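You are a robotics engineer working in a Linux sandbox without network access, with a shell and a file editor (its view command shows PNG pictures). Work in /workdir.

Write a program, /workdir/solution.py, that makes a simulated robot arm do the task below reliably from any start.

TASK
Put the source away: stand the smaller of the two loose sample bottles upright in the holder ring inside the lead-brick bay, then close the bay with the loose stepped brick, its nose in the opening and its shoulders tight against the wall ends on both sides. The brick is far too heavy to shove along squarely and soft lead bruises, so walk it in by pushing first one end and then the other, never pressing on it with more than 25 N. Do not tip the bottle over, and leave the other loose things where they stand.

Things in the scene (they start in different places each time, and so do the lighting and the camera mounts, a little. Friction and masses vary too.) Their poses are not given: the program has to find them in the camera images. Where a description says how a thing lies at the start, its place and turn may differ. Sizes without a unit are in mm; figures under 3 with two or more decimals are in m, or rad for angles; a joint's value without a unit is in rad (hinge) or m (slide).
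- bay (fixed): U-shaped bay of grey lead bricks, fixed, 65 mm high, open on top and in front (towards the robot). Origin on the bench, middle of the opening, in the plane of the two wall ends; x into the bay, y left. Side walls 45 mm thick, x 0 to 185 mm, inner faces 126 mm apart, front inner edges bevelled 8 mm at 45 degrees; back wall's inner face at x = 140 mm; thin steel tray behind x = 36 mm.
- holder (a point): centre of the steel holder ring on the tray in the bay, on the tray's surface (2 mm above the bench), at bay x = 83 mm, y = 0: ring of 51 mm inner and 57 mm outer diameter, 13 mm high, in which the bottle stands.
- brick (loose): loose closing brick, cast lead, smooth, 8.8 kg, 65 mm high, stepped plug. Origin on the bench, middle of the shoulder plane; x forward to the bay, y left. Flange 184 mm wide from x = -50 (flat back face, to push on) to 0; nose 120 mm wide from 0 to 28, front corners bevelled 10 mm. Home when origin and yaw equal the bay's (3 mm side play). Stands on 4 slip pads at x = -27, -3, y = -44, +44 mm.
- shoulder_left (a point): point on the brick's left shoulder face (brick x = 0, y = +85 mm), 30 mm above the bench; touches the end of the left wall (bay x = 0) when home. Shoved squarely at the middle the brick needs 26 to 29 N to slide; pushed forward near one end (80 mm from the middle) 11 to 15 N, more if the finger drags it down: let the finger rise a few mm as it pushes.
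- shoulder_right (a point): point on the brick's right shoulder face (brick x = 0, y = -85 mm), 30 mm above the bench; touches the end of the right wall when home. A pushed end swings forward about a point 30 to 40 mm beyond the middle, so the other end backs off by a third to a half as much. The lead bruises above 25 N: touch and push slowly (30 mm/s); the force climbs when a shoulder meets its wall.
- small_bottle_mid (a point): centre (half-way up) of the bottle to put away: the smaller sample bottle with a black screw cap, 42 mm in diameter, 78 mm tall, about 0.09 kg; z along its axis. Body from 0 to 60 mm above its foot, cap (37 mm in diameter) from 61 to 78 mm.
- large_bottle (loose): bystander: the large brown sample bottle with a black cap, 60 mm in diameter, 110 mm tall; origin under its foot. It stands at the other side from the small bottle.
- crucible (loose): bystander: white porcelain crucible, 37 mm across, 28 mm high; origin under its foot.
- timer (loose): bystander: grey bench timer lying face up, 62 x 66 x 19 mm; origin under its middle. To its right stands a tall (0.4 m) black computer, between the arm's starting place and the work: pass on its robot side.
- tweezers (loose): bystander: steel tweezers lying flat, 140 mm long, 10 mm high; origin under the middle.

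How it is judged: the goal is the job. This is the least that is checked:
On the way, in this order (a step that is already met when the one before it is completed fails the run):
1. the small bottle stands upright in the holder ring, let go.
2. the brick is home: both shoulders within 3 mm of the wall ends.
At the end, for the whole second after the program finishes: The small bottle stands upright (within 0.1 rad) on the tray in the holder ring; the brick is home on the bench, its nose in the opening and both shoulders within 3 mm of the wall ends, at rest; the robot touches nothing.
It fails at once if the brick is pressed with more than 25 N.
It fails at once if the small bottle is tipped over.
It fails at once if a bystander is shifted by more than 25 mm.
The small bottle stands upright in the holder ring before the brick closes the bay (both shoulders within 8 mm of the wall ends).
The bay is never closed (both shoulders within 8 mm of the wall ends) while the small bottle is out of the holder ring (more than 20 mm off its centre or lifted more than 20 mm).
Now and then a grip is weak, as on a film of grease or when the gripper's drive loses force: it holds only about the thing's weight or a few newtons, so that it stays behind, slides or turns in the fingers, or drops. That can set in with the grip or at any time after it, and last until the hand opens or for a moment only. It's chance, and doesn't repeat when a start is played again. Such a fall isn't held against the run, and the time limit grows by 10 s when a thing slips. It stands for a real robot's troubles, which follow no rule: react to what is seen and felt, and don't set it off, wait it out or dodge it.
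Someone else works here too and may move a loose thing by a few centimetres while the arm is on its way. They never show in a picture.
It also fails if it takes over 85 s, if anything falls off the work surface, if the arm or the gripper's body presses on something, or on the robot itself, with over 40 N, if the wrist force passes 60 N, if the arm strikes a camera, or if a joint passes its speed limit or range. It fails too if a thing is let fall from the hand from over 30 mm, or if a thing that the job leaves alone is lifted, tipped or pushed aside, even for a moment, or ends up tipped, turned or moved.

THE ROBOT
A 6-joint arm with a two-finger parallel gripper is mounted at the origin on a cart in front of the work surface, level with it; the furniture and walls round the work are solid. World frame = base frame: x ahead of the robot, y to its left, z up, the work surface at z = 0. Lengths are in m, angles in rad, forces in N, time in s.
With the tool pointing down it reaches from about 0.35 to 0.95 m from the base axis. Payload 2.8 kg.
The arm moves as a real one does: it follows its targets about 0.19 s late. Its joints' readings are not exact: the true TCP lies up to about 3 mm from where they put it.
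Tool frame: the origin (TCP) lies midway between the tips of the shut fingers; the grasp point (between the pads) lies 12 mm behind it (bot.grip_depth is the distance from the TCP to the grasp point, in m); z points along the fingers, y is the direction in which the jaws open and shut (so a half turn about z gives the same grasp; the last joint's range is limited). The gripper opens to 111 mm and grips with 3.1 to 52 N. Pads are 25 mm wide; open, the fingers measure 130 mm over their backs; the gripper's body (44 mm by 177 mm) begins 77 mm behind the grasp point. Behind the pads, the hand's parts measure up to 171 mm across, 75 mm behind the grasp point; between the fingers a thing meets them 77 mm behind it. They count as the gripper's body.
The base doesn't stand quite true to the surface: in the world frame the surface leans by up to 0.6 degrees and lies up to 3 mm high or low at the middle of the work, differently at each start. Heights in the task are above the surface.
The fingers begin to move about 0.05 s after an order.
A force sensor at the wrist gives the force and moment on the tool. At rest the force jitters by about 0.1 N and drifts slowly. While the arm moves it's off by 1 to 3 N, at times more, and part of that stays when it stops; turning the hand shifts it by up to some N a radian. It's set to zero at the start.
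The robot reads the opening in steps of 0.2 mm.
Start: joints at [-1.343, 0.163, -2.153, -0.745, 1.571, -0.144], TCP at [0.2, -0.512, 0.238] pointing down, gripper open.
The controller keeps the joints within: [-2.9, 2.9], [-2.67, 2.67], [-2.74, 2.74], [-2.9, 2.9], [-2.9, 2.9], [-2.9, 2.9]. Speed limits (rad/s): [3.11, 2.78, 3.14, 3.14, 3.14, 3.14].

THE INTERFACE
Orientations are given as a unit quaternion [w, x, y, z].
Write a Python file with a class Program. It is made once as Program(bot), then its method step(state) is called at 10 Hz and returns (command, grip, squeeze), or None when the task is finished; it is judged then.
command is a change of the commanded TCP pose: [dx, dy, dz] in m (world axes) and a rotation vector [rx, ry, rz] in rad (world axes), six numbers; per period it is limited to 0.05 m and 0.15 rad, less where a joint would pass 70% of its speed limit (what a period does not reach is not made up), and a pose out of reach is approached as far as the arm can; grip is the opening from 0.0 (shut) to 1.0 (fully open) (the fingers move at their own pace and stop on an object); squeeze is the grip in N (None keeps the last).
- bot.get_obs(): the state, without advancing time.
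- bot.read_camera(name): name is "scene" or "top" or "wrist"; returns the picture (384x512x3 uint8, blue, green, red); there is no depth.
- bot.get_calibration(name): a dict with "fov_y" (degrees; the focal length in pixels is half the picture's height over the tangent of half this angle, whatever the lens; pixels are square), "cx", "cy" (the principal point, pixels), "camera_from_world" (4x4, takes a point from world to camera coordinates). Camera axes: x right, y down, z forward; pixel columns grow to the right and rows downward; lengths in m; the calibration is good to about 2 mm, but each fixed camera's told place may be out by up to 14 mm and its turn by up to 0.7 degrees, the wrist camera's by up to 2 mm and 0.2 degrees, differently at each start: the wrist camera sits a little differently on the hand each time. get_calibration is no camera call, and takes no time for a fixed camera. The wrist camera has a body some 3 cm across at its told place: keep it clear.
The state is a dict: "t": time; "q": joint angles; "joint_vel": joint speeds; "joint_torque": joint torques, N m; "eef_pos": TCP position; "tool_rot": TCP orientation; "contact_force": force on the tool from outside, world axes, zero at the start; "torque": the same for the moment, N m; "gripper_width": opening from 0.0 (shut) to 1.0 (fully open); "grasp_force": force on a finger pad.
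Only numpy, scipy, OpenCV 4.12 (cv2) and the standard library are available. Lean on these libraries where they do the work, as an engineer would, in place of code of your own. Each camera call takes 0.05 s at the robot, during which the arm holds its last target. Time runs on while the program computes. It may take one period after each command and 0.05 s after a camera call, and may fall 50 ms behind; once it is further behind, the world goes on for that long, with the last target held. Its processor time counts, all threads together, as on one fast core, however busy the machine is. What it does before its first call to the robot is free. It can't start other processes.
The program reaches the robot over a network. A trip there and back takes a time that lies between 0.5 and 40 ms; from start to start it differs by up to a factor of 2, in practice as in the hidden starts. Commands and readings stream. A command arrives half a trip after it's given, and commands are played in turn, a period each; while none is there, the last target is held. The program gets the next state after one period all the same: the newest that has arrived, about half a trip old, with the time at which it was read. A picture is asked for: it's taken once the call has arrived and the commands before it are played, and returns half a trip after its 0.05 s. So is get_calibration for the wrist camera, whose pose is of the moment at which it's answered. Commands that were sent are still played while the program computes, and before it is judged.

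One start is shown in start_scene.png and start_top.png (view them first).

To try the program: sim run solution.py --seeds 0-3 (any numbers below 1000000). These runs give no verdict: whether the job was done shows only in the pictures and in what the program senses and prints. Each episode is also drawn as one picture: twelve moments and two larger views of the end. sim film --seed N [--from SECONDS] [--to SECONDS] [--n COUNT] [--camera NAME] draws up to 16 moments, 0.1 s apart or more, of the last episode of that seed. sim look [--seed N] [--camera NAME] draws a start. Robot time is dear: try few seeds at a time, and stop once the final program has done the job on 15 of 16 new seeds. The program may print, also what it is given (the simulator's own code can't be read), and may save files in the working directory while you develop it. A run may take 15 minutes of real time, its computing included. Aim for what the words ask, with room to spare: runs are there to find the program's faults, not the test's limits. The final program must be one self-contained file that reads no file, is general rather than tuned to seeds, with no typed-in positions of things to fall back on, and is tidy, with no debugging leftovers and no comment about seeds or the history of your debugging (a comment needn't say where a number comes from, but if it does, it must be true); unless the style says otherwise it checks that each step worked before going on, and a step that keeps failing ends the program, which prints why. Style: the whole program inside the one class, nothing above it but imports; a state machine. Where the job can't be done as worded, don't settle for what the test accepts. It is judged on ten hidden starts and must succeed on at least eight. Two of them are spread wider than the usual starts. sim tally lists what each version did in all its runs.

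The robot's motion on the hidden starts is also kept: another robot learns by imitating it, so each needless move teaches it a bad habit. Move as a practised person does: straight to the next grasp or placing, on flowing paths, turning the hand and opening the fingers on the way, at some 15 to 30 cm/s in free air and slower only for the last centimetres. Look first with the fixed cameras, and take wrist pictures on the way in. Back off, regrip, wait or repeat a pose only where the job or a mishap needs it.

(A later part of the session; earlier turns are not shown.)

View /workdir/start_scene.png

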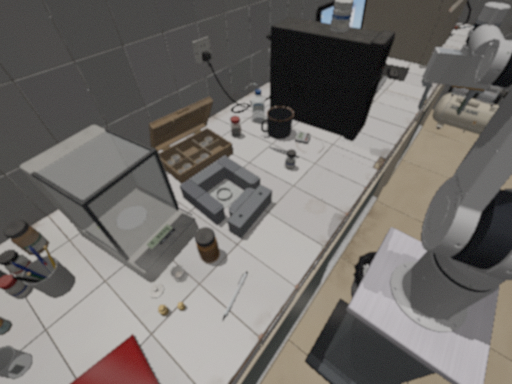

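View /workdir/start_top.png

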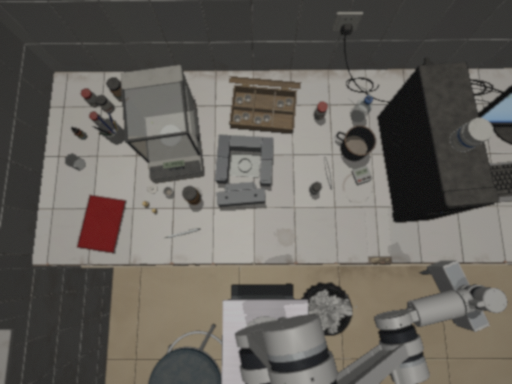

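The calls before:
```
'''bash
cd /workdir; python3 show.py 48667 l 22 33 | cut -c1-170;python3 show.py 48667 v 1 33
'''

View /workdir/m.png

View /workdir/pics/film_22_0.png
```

```text
22.06 change_ends [ 424.   -46.4   23.6 -118.9] [438.1  21.8  26.4] F [-0.5 -0.3  0.5] w0.4 g0.0
22.16 change_ends [ 422.5  -59.1   23.3 -118.9] [433.8  -3.4  25.7] F [-1.9  0.8 -1.6] w0.4 g0.0
22.26 change_ends [ 428.3  -64.5   23.2 -118.9] [429.6 -26.1  25. ] F [-1.6 -0.7  1.2] w0.4 g0.0
22.36 change_ends [ 432.9  -65.4   23.2 -118.9] [426.6 -44.2  24.5] F [-1.5  1.  -0.5] w0.4 g0.0
22.46 push [ 435.7  -65.    23.1 -119.7] [425.2 -55.7  24.3] F [-1.6  0.5 -0.2] w0.4 g0.0 2.8/13.9 [-3.2  5.2  0.9]
22.63 push [ 438.5  -64.7   23.  -120.4] [428.8 -63.1  21.6] F [-1.4 -0.7 -0.2] w0.4 g0.0 5.6/13.9 [-1.5 -0.2  2.4]
22.73 push [ 440.9  -65.7   23.6 -120.7] [431.8 -64.2  22. ] F [-1.1  0.2  0.6] w0.4 g0.0 8.4/13.9 [1.1 3.5 0.5]
22.83 push [ 443.2  -67.2   24.4 -120.7] [435.  -65.3  22.8] F [ 0.   0.7 -0.3] w0.4 g0.0 11.2/13.9 [ 0.8  1.9 -0.2]
22.93 push [ 443.6  -67.4   24.5 -120.7] [437.8 -66.3  23.4] F [-8.3  3.4  2.2] w0.4 g4.0 11.6/13.9 [ 47.6 136.4  -1.8]
23.03 push [ 443.9  -67.7   24.6 -120.7] [438.8 -66.7  23.3] F [-12.6  -0.4   2.6] w0.4 g5.6 12.0/13.9 [ -8.8 212.2  -7.9]
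23.13 push [ 444.3  -67.9   24.8 -120.7] [440.1 -67.2  23.5] F [-10.4  -1.5  -3.4] w0.4 g4.8 12.4/13.9 [-25.6 193.5  -7.3]
23.23 push [ 444.6  -68.1   24.9 -120.7] [440.7 -67.4  23.5] F [-10.9  -1.1  -3.7] w0.4 g4.8 12.8/13.9 [-17.9 196.4  -8.5]
23.33 push [ 444.9  -68.3   25.  -120.7] [441.1 -67.5  23.5] F [-11.1  -1.4  -3.7] w0.4 g5.0 13.2/13.9 [-28.2 198.7  -9.9]
23.43 push [ 445.3  -68.5   25.1 -120.7] [441.5 -67.6  23.6] F [-10.4  -0.1  -3.6] w0.4 g4.8 13.6/13.9 [ -1.1 188.6  -6. ]
23.53 push [ 445.6  -68.8   25.2 -120.7] [441.9 -67.8  23.7] F [-10.    1.   -4.2] w0.4 g4.6 14.0/13.9 [ 12.3 180.9  -6.6]
23.63 push [ 445.9  -69.    25.3 -120.7] [442.2 -67.9  23.8] F [-9.7  0.5 -4.2] w0.4 g4.6 14.4/13.9 [ 12.6 180.7  -4.2]
23.73 push [ 446.3  -69.2   25.3 -120.7] [442.6 -68.   23.9] F [-10.1   0.3  -3.9] w0.4 g4.6 14.8/13.9 [ 14.  181.5  -5.8]
23.83 push [ 446.6  -69.4   25.3 -120.7] [442.9 -68.1  24. ] F [-9.8  0.2 -4. ] w0.4 g4.6 15.2/13.9 [ 11.4 182.3  -2.6]
23.93 push [ 447.   -69.6   25.4 -120.7] [443.3 -68.2  24.1] F [-9.9 -0.  -4.5] w0.4 g4.6 15.6/13.9 [  6.8 185.8  -4.5]
24.03 push [ 447.3  -69.8   25.4 -120.7] [443.6 -68.4  24.1] F [-10.7  -0.7  -4.6] w0.4 g4.8 16.0/13.9 [ -5.3 193.4  -4.9]
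24.13 push [ 447.7  -70.    25.5 -120.7] [443.9 -68.4  24.1] F [-10.5  -0.6  -4.4] w0.4 g4.9 16.4/13.9 [ -8.2 199.9  -4.5]
24.23 push [ 448.   -70.2   25.5 -120.7] [444.2 -68.6  24.1] F [-10.8  -0.9  -4.2] w0.4 g5.1 16.8/13.9 [-16.9 205.9  -3.1]
24.33 push [ 448.4  -70.4   25.5 -120.7] [444.5 -68.7  24.1] F [-11.2  -1.5  -3.9] w0.4 g5.2 17.2/13.9 [-21.1 213.6  -1.3]
24.43 push [ 448.7  -70.6   25.6 -120.7] [444.8 -68.8  24.1] F [-11.4  -1.6  -3.9] w0.4 g5.4 17.6/13.9 [-23.8 217.2   4. ]
24.53 push [ 449.   -70.8   25.6 -120.7] [445.1 -68.9  24.1] F [-11.9  -1.7  -3.9] w0.4 g5.5 18.0/13.9 [-25.8 219.1   3.4]
24.63 push [ 449.4  -71.    25.7 -120.7] [445.4 -69.   24.1] F [-12.   -1.2  -4.5] w0.4 g5.5 18.4/13.9 [-28.3 220.8   5. ]
24.73 push [ 449.7  -71.2   25.7 -120.7] [445.8 -69.1  24.2] F [-12.5  -1.7  -4.4] w0.4 g5.5 18.8/13.9 [-31.  223.1   6. ]
24.83 push [ 450.1  -71.4   25.7 -120.7] [446.2 -69.3  24.2] F [-11.8  -0.4  -4.5] w0.4 g5.4 19.2/13.9 [-16.  215.6   6.8]
24.93 push [ 450.4  -71.6   25.8 -120.7] [446.5 -69.4  24.2] F [-11.8  -0.6  -4.9] w0.4 g5.3 19.6/13.9 [-21.  215.5   4.1]
25.03 push [ 450.8  -71.8   25.8 -120.7] [446.8 -69.5  24.2] F [-11.3  -0.4  -4.9] w0.4 g5.3 20.0/13.9 [-11.  209.6   5.6]
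25.13 push [ 451.1  -72.    25.9 -120.7] [447.  -69.6  24.2] F [-13.3   2.1  -3.1] w0.4 g6.3 20.4/13.9 [ 37.8 240.4  11.6]
25.23 push [ 451.5  -72.2   25.9 -120.7] [447.  -69.7  24.1] F [-14.6   6.   -1.2] w0.4 g7.3 20.8/13.9 [114.  255.8  16.3]
25.33 push [ 451.8  -72.4   25.9 -120.7] [447.1 -69.7  24.1] F [-18.2   6.5   1.1] w0.4 g8.9 21.2/13.9 [115.4 308.8  16.9]
25.43 change_ends [ 441.2  -68.6   24.1 -120.7] [447.1 -69.7  24.1] F [-21.2   6.7   3.9] w0.4 g10.5
25.60 change_ends [ 432.2  -61.2   24.  -120.6] [447.1 -69.7  24. ] F [-24.6   6.7   5.9] w0.4 g12.2
25.70 change_ends [ 431.   -49.2   24.  -120.6] [447.1 -69.8  25. ] F [-12.3   0.1  -5. ] w0.4 g5.6
25.80 change_ends [ 432.7  -31.1   23.9 -120.5] [445.3 -69.1  28.5] F [-0.9 -0.5  0.1] w0.4 g0.0
25.90 change_ends [ 435.    -7.    23.8 -120.3] [438.6 -63.2  27.6] F [-0.8 -0.7 -0.5] w0.4 g0.0
26.00 change_ends [ 437.7   20.9   23.6 -120.1] [434.9 -49.4  25.5] F [-1.9 -0.9  0.1] w0.4 g0.0
26.10 change_ends [ 440.1   46.1   23.5 -120. ] [435.3 -30.2  24.7] F [ 0.1 -1.5  1.8] w0.4 g0.0
26.20 change_ends [ 442.    65.4   23.4 -119.9] [436.3  -6.5  24.7] F [-1.3 -1.5 -2.1] w0.4 g0.0
26.30 change_ends [ 443.7   78.6   23.4 -119.8] [436.8  19.2  24.3] F [-0.2  0.6 -0.8] w0.4 g0.0
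26.40 change_ends [ 450.3   82.9   23.3 -119.8] [438.   42.6  22.7] F [ 1.1 -1.9  0.2] w0.4 g0.0
26.50 change_ends [ 455.7   82.5   23.3 -119.8] [439.2  61.2  21.6] F [-0.8  0.9  0.5] w0.4 g0.0
26.60 push [ 458.3   81.5   23.3 -119.8] [442.5  73.2  21.2] F [-1.7  0.9  0.9] w0.4 g0.0 2.8/9.3 [2.5 3.5 0.2]
26.77 push [ 460.9   80.5   23.3 -119.8] [452.8  80.3  23.4] F [-1.  -0.4 -0.3] w0.4 g0.0 5.6/9.3 [ 0.4 -1.4 -0.3]
26.88 push [ 461.3   80.4   23.3 -119.8] [455.7  80.7  23.8] F [-1.2 -0.2 -0.1] w0.4 g0.0 6.0/9.3 [-3.1  2.2 -0.3]
26.98 push [ 461.6   80.2   23.3 -119.8] [458.2  80.7  23.7] F [-1.1 -0.3  0.1] w0.4 g0.0 6.4/9.3 [0.5 3.9 1.3]
27.07 push [ 462.    80.3   23.5 -119.8] [460.   80.7  23.8] F [-0.1 -0.  -0.2] w0.4 g0.0 6.8/9.3 [-0.9  0.9  2. ]
27.18 push [ 462.4   80.4   23.6 -119.8] [460.8  80.7  23.8] F [-2.5 -0.1  0.9] w0.4 g1.1 7.2/9.3 [-0.1 39.   1.8]
27.27 push [ 462.8   80.5   23.7 -119.8] [460.9  80.7  23.6] F [-4.4  0.3  1.6] w0.4 g2.0 7.6/9.3 [ 6.3 75.   2.9]
27.38 push [ 463.2   80.5   23.8 -119.8] [461.   80.7  23.6] F [-7.9  0.6  3.2] w0.4 g3.7 8.0/9.3 [ 11.6 134.9   6.4]
27.48 push [ 463.6   80.6   23.9 -119.8] [461.   80.8  23.5] F [-10.3   1.    4.4] w0.4 g4.8 8.4/9.3 [ 16.4 173.4   8.7]
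27.57 push [ 464.    80.7   24.1 -119.8] [461.1  80.7  23.5] F [-12.2   1.1   5.5] w0.4 g5.9 8.8/9.3 [ 19.7 211.2   9.3]
27.68 push [ 464.4   80.7   24.2 -119.8] [461.3  80.8  23.5] F [-11.7   1.3   3.8] w0.4 g5.5 9.2/9.3 [ 20.9 200.    7.2]
27.77 push [ 464.8   80.8   24.3 -119.8] [461.6  80.8  23.5] F [-11.8   2.3   3.5] w0.4 g5.6 9.6/9.3 [ 43.1 205.3   9.7]
27.88 push [ 465.2   80.9   24.3 -119.8] [462.   80.9  23.6] F [-11.8   2.3   2.9] w0.4 g5.6 10.0/9.3 [ 47.8 203.9   9. ]
27.98 push [ 465.6   80.9   24.4 -119.8] [462.3  81.   23.6] F [-11.8   2.5   1.8] w0.4 g5.5 10.4/9.3 [ 46.6 204.    8.5]
28.07 push [ 466.    81.    24.5 -119.8] [462.6  81.   23.6] F [-11.3   2.4   1.9] w0.4 g5.4 10.8/9.3 [ 44.4 199.7   8.5]
28.18 push [ 466.4   81.    24.6 -119.8] [462.9  81.   23.6] F [-11.6   3.8   1.3] w0.4 g5.6 11.2/9.3 [ 70.5 206.3  10.2]
28.27 push [ 466.8   81.1   24.6 -119.8] [463.3  81.1  23.6] F [-11.9   3.7   0.7] w0.4 g5.6 11.6/9.3 [ 68.1 207.9   9.3]
28.38 push [ 467.1   81.2   24.7 -119.8] [463.6  81.2  23.6] F [-11.4   3.4   0.8] w0.4 g5.7 12.0/9.3 [ 62.7 209.6   7. ]
28.48 push [ 467.5   81.2   24.8 -119.8] [463.9  81.2  23.7] F [-12.4   4.2   0.8] w0.4 g6.0 12.4/9.3 [ 85.3 221.1   5.3]
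28.57 push [ 467.9   81.3   24.9 -119.8] [464.2  81.2  23.7] F [-11.7   4.1   0.5] w0.4 g6.1 12.8/9.3 [ 77.4 223.2   0.8]
28.68 push [ 468.3   81.3   24.9 -119.8] [464.5  81.3  23.7] F [-12.5   5.    0.6] w0.4 g6.3 13.2/9.3 [ 94.  226.9  -1.4]
28.77 push [ 468.7   81.4   25.  -119.8] [464.8  81.3  23.7] F [-12.7   4.9  -0.3] w0.4 g6.2 13.6/9.3 [ 83.7 225.7  -0.4]
28.88 push [ 469.1   81.4   25.1 -119.8] [465.2  81.3  23.7] F [-12.9   5.4  -0.7] w0.4 g6.3 14.0/9.3 [100.8 226.3  -1.3]
28.98 push [ 469.5   81.5   25.2 -119.8] [465.5  81.3  23.7] F [-13.4   5.1  -0.7] w0.4 g6.8 14.4/9.3 [ 85.8 243.9  -3. ]
29.07 push [ 469.9   81.6   25.2 -119.8] [465.5  81.3  23.7] F [-17.1   5.1   2.9] w0.4 g8.7 14.8/9.3 [ 92.7 304.4  -4.2]
29.18 change_ends [ 459.6   81.6   23.6 -119.8] [465.5  81.4  23.6] F [-20.6   5.5   5.2] w0.4 g10.3
29.42 change_ends [ 449.2   76.3   23.6 -119.8] [465.6  81.4  23.6] F [-24.5   6.1   7.6] w0.4 g12.3
29.52 change_ends [ 445.3   64.9   23.5 -119.8] [465.5  81.2  24.2] F [-9.5  2.1 -4.6] w0.4 g4.3
29.62 change_ends [ 443.    46.8   23.4 -119.9] [463.4  81.   28.2] F [-1.   2.1 -0.7] w0.4 g0.0
29.72 change_ends [ 439.9   22.8   23.2 -120.1] [454.9  75.7  27.5] F [-0.9  1.  -1.1] w0.4 g0.0
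29.82 change_ends [ 436.4   -5.    23.  -120.2] [448.3  62.8  25.4] F [-0.7  2.5 -0.1] w0.4 g0.0
29.92 change_ends [ 433.2  -30.1   22.9 -120.3] [444.7  44.1  24.4] F [ 0.3  1.8 -1.5] w0.4 g0.0
30.02 change_ends [ 430.8  -49.2   22.7 -120.4] [441.8  20.6  24.3] F [-0.5  0.2 -1. ] w0.4 g0.0
30.12 change_ends [ 429.5  -62.4   22.6 -120.5] [438.7  -4.9  24.1] F [-1.4 -1.   2.3] w0.4 g0.0
30.22 change_ends [ 435.1  -68.1   22.6 -120.5] [435.6 -28.2  23.9] F [-0.8 -1.  -0.1] w0.4 g0.0
30.32 change_ends [ 440.4  -68.9   22.6 -120.5] [433.3 -46.8  23.7] F [-0.3 -0.6 -0.2] w0.4 g0.0
30.42 push [ 443.2  -68.6   22.6 -120.5] [431.9 -58.6  23.7] F [-0.4 -0.9  0.3] w0.4 g0.0 2.8/7.3 [-4.1  4.8  0.6]
30.66 push [ 445.9  -68.3   22.6 -120.5] [437.9 -67.2  21.2] F [-0.7 -0.3  0.1] w0.4 g0.0 5.6/7.3 [-0.1  1.6 -0.9]
30.76 push [ 446.3  -68.2   22.6 -120.5] [440.1 -68.   22. ] F [-1.2  0.5  0.2] w0.4 g0.0 6.0/7.3 [1.7 3.4 0.4]
30.86 push [ 446.7  -68.2   22.6 -120.5] [443.  -69.   22.7] F [-1.   0.3  0.2] w0.4 g0.0 6.4/7.3 [0.3 3.4 1.3]
30.96 push [ 447.1  -68.3   22.7 -120.5] [445.  -69.9  23.2] F [-1.1 -0.4  0.8] w0.4 g0.0 6.8/7.3 [ 0.2  2.3 -1.2]
31.06 push [ 447.4  -68.5   22.8 -120.5] [445.3 -70.   22.9] F [-6.   0.6  2.3] w0.4 g2.6 7.2/7.3 [ 13.7 100.6  -1.6]
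31.16 push [ 447.8  -68.7   22.9 -120.5] [445.3 -70.   22.7] F [-8.6  1.3  3.5] w0.4 g4.0 7.6/7.3 [ 17.7 152.   -4.3]
31.26 push [ 448.1  -68.9   23.  -120.5] [445.4 -70.1  22.5] F [-10.1   2.1   4. ] w0.4 g4.8 8.0/7.3 [ 35.4 178.3  -3.6]
31.36 push [ 448.5  -69.1   23.  -120.5] [445.4 -70.1  22.5] F [-11.2   2.2   5. ] w0.4 g5.4 8.4/7.3 [ 38.7 198.4  -4.6]
31.46 push [ 448.8  -69.3   23.1 -120.5] [445.7 -70.3  22.5] F [-11.    1.9   3.6] w0.4 g5.2 8.8/7.3 [ 33.2 192.3  -2.7]
31.56 push [ 449.2  -69.5   23.2 -120.5] [446.  -70.4  22.5] F [-11.    1.6   3.3] w0.4 g5.3 9.2/7.3 [ 28.5 199.5  -0.4]
31.66 push [ 449.5  -69.7   23.3 -120.5] [446.2 -70.5  22.5] F [-11.2   1.6   2.6] w0.4 g5.3 9.6/7.3 [ 25.2 202.9   1.4]
31.76 push [ 449.8  -69.9   23.4 -120.5] [446.5 -70.7  22.6] F [-11.8   1.6   2.7] w0.4 g5.5 10.0/7.3 [ 28.  210.6   2.2]
31.86 push [ 450.2  -70.1   23.5 -120.5] [446.8 -70.8  22.6] F [-11.7   1.3   2.3] w0.4 g5.6 10.4/7.3 [ 23.7 212.8   4.1]
31.96 push [ 450.5  -70.3   23.5 -120.5] [447.1 -70.9  22.6] F [-11.9   1.1   1.7] w0.4 g5.7 10.8/7.3 [ 21.9 215.3   6.9]
32.06 push [ 450.9  -70.5   23.6 -120.5] [447.3 -71.   22.6] F [-13.7   1.6   3.1] w0.4 g6.6 11.2/7.3 [ 27.7 246.5   9.6]
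32.16 push [ 451.2  -70.7   23.7 -120.5] [447.3 -71.   22.5] F [-16.1   1.5   4.7] w0.4 g7.8 11.6/7.3 [ 28.1 284.   10.8]
32.26 push [ 451.6  -70.9   23.8 -120.5] [447.3 -71.   22.5] F [-18.8   2.    6.3] w0.4 g9.2 12.0/7.3 [ 38.8 327.5  12.7]
32.36 leave [ 442.   -70.4   25.2 -120.5] [447.4 -71.1  22.5] F [-20.8   3.3   7.6] w0.4 g10.4
32.52 leave [ 431.4  -69.1   30.5 -120.5] [447.3 -71.1  22.5] F [-23.3   4.    6.7] w0.4 g11.6
32.62 leave [ 421.6  -68.    35.5 -120.5] [447.2 -70.9  22.8] F [-1.4 -0.1 -1.2] w0.4 g0.6
32.73 leave [ 417.6  -67.5   37.5 -120.5] [442.7 -70.1  26.2] F [1.  0.1 1.1] w0.4 g0.0
32.83 None [ 417.6  -67.5   37.5 -120.5] [432.1 -68.9  30.7] F [ 0.1 -0.8  0.3] w0.4 g0.0
1.82 reach 48 [ 570. -309.    0.    0.] [ 569.9 -309.8   -0.5   -0. ] 48 0.58
2.29 reach 48 [ 570.9 -308.8   -0.5   -0. ] [ 570.6 -310.1   -0.9   -0. ] 48 0.46
2.76 reach 48 [ 571.6 -308.1   -0.9   -0. ] [ 572.  -308.8   -2.1   -0. ] 48 0.5
4.43 carry 48 [ 573.6 -308.4   58.9    0. ] [ 573.6 -308.4   58.9    0. ] 16 0.0
5.7 carry 48 [601.8 -69.8  86.    0. ] [601.8 -69.8  86.    0. ] 15 0.0
5.7 carry 264 [ 517.5   -2.5    0.  -130. ] [ 517.8   -1.7   -0.3 -121.8] 158 0.87
6.23 carry 48 [604.1 -17.3  73.5   0. ] [604.1 -17.3  73.5   0. ] 14 0.0
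6.23 carry 264 [ 517.8   -1.7   -0.3 -121.8] [ 517.6   -1.8   -2.1 -120.2] 196 0.94
8.3 withdraw 48 [597.  -12.7  -0.1   0. ] [596.7 -12.8  -2.4   0. ] 48 0.69
9.07 withdraw 264 [ 517.6   -1.8   -2.1 -120.2] [ 517.9   -2.5    0.  -119.9] 98 1.0
9.07 withdraw 124 [490.6   9.    0.  -46.8] [489.1   7.8  -1.1 -35.9] 96 0.93
9.64 withdraw 264 [ 517.9   -2.5    0.  -119.9] [ 518.3   -3.     0.2 -120.4] 15 1.0
9.64 withdraw 124 [490.1   6.8   0.  -35.9] [489.7   6.8  -0.3 -41.4] 106 0.96
10.01 push 124 [490.7   7.8   0.  -35.4] [490.    7.4  -0.1 -42.9] 62 0.97
10.01 push 264 [ 517.9   -2.5    0.  -119.9] [ 517.9   -2.5    0.  -119.9] 0 0.0
13.18 assess 121 [ 500.5   -1.1    0.  -285.6] [ 499.3   -1.1   -0.1 -315.4] 48 1.0
13.18 assess 259 [ 517.9   -2.5    0.  -119.9] [ 517.5   -2.    -1.  -119.3] 26 0.96
14.35 push 120 [ 499.3    0.9   -1.  -297.4] [ 498.9    0.4   -0.9 -317.2] 55 0.95
14.35 push 258 [ 517.5   -2.    -1.  -119.3] [ 517.5   -2.    -1.  -119.3] 11 0.0
17.43 assess 117 [507.3   2.3  -1.  -23.2] [507.7   1.8  -0.9  -7.4] 48 1.0
17.43 assess 257 [ 517.5   -2.    -1.  -119.3] [ 517.6   -2.5    0.1 -119.3] 25 0.92
18.59 push 114 [509.7  -0.2   0.1  -1.4] [508.2   0.2  -0.2   2.9] 54 0.98
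18.59 push 256 [ 517.6   -2.5    0.1 -119.3] [ 518.3   -2.5    0.2 -119.7] 14 1.0
21.36 assess 112 [ 512.6   -2.6    0.1 -183.3] [ 512.5   -2.3   -0.2 -175.3] 55 1.0
21.36 assess 252 [ 517.6   -2.5    0.1 -119.3] [ 517.6   -1.9   -0.8 -118.9] 23 1.0
22.53 push 112 [ 512.5    0.7   -0.8 -175.3] [ 512.8   -0.2   -0.8 -172. ] 53 0.96
22.53 push 254 [ 517.6   -1.9   -0.8 -118.9] [ 515.2   -1.4   -1.  -120.7] 21 0.95
25.5 assess 102 [ 515.4    0.8   -1.  -110. ] [515.5   0.6  -0.9 -93.4] 46 1.0
25.5 assess 244 [ 515.2   -1.4   -1.  -120.7] [ 515.9   -2.    -0.7 -119.8] 25 0.96
26.68 push 103 [ 514.5   -1.4   -0.7 -105.4] [515.2  -1.3  -0.6 -96.6] 43 0.93
26.68 push 244 [ 515.9   -2.    -0.7 -119.8] [ 515.9   -2.    -0.7 -119.8] 10 0.0
29.24 assess 100 [ 516.2   -2.3   -0.7 -138.8] [ 516.6   -2.2   -0.5 -128.8] 53 1.0
29.24 assess 243 [ 515.9   -2.    -0.7 -119.8] [ 517.1   -1.6   -1.4 -120.5] 22 1.0
30.49 push 101 [ 517.6   -0.2   -1.4 -152.8] [ 517.    -0.4   -1.3 -125.2] 56 0.98
30.49 push 242 [ 517.1   -1.6   -1.4 -120.5] [ 517.3   -2.2   -1.2 -120.3] 14 1.0
32.42 assess 102 [ 517.2    0.6   -1.4 -108.7] [ 517.1   -0.2   -1.2 -111.8] 45 1.0
32.42 assess 243 [ 517.1   -1.6   -1.4 -120.5] [ 516.8   -2.1   -0.7 -120.4] 24 0.96
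```

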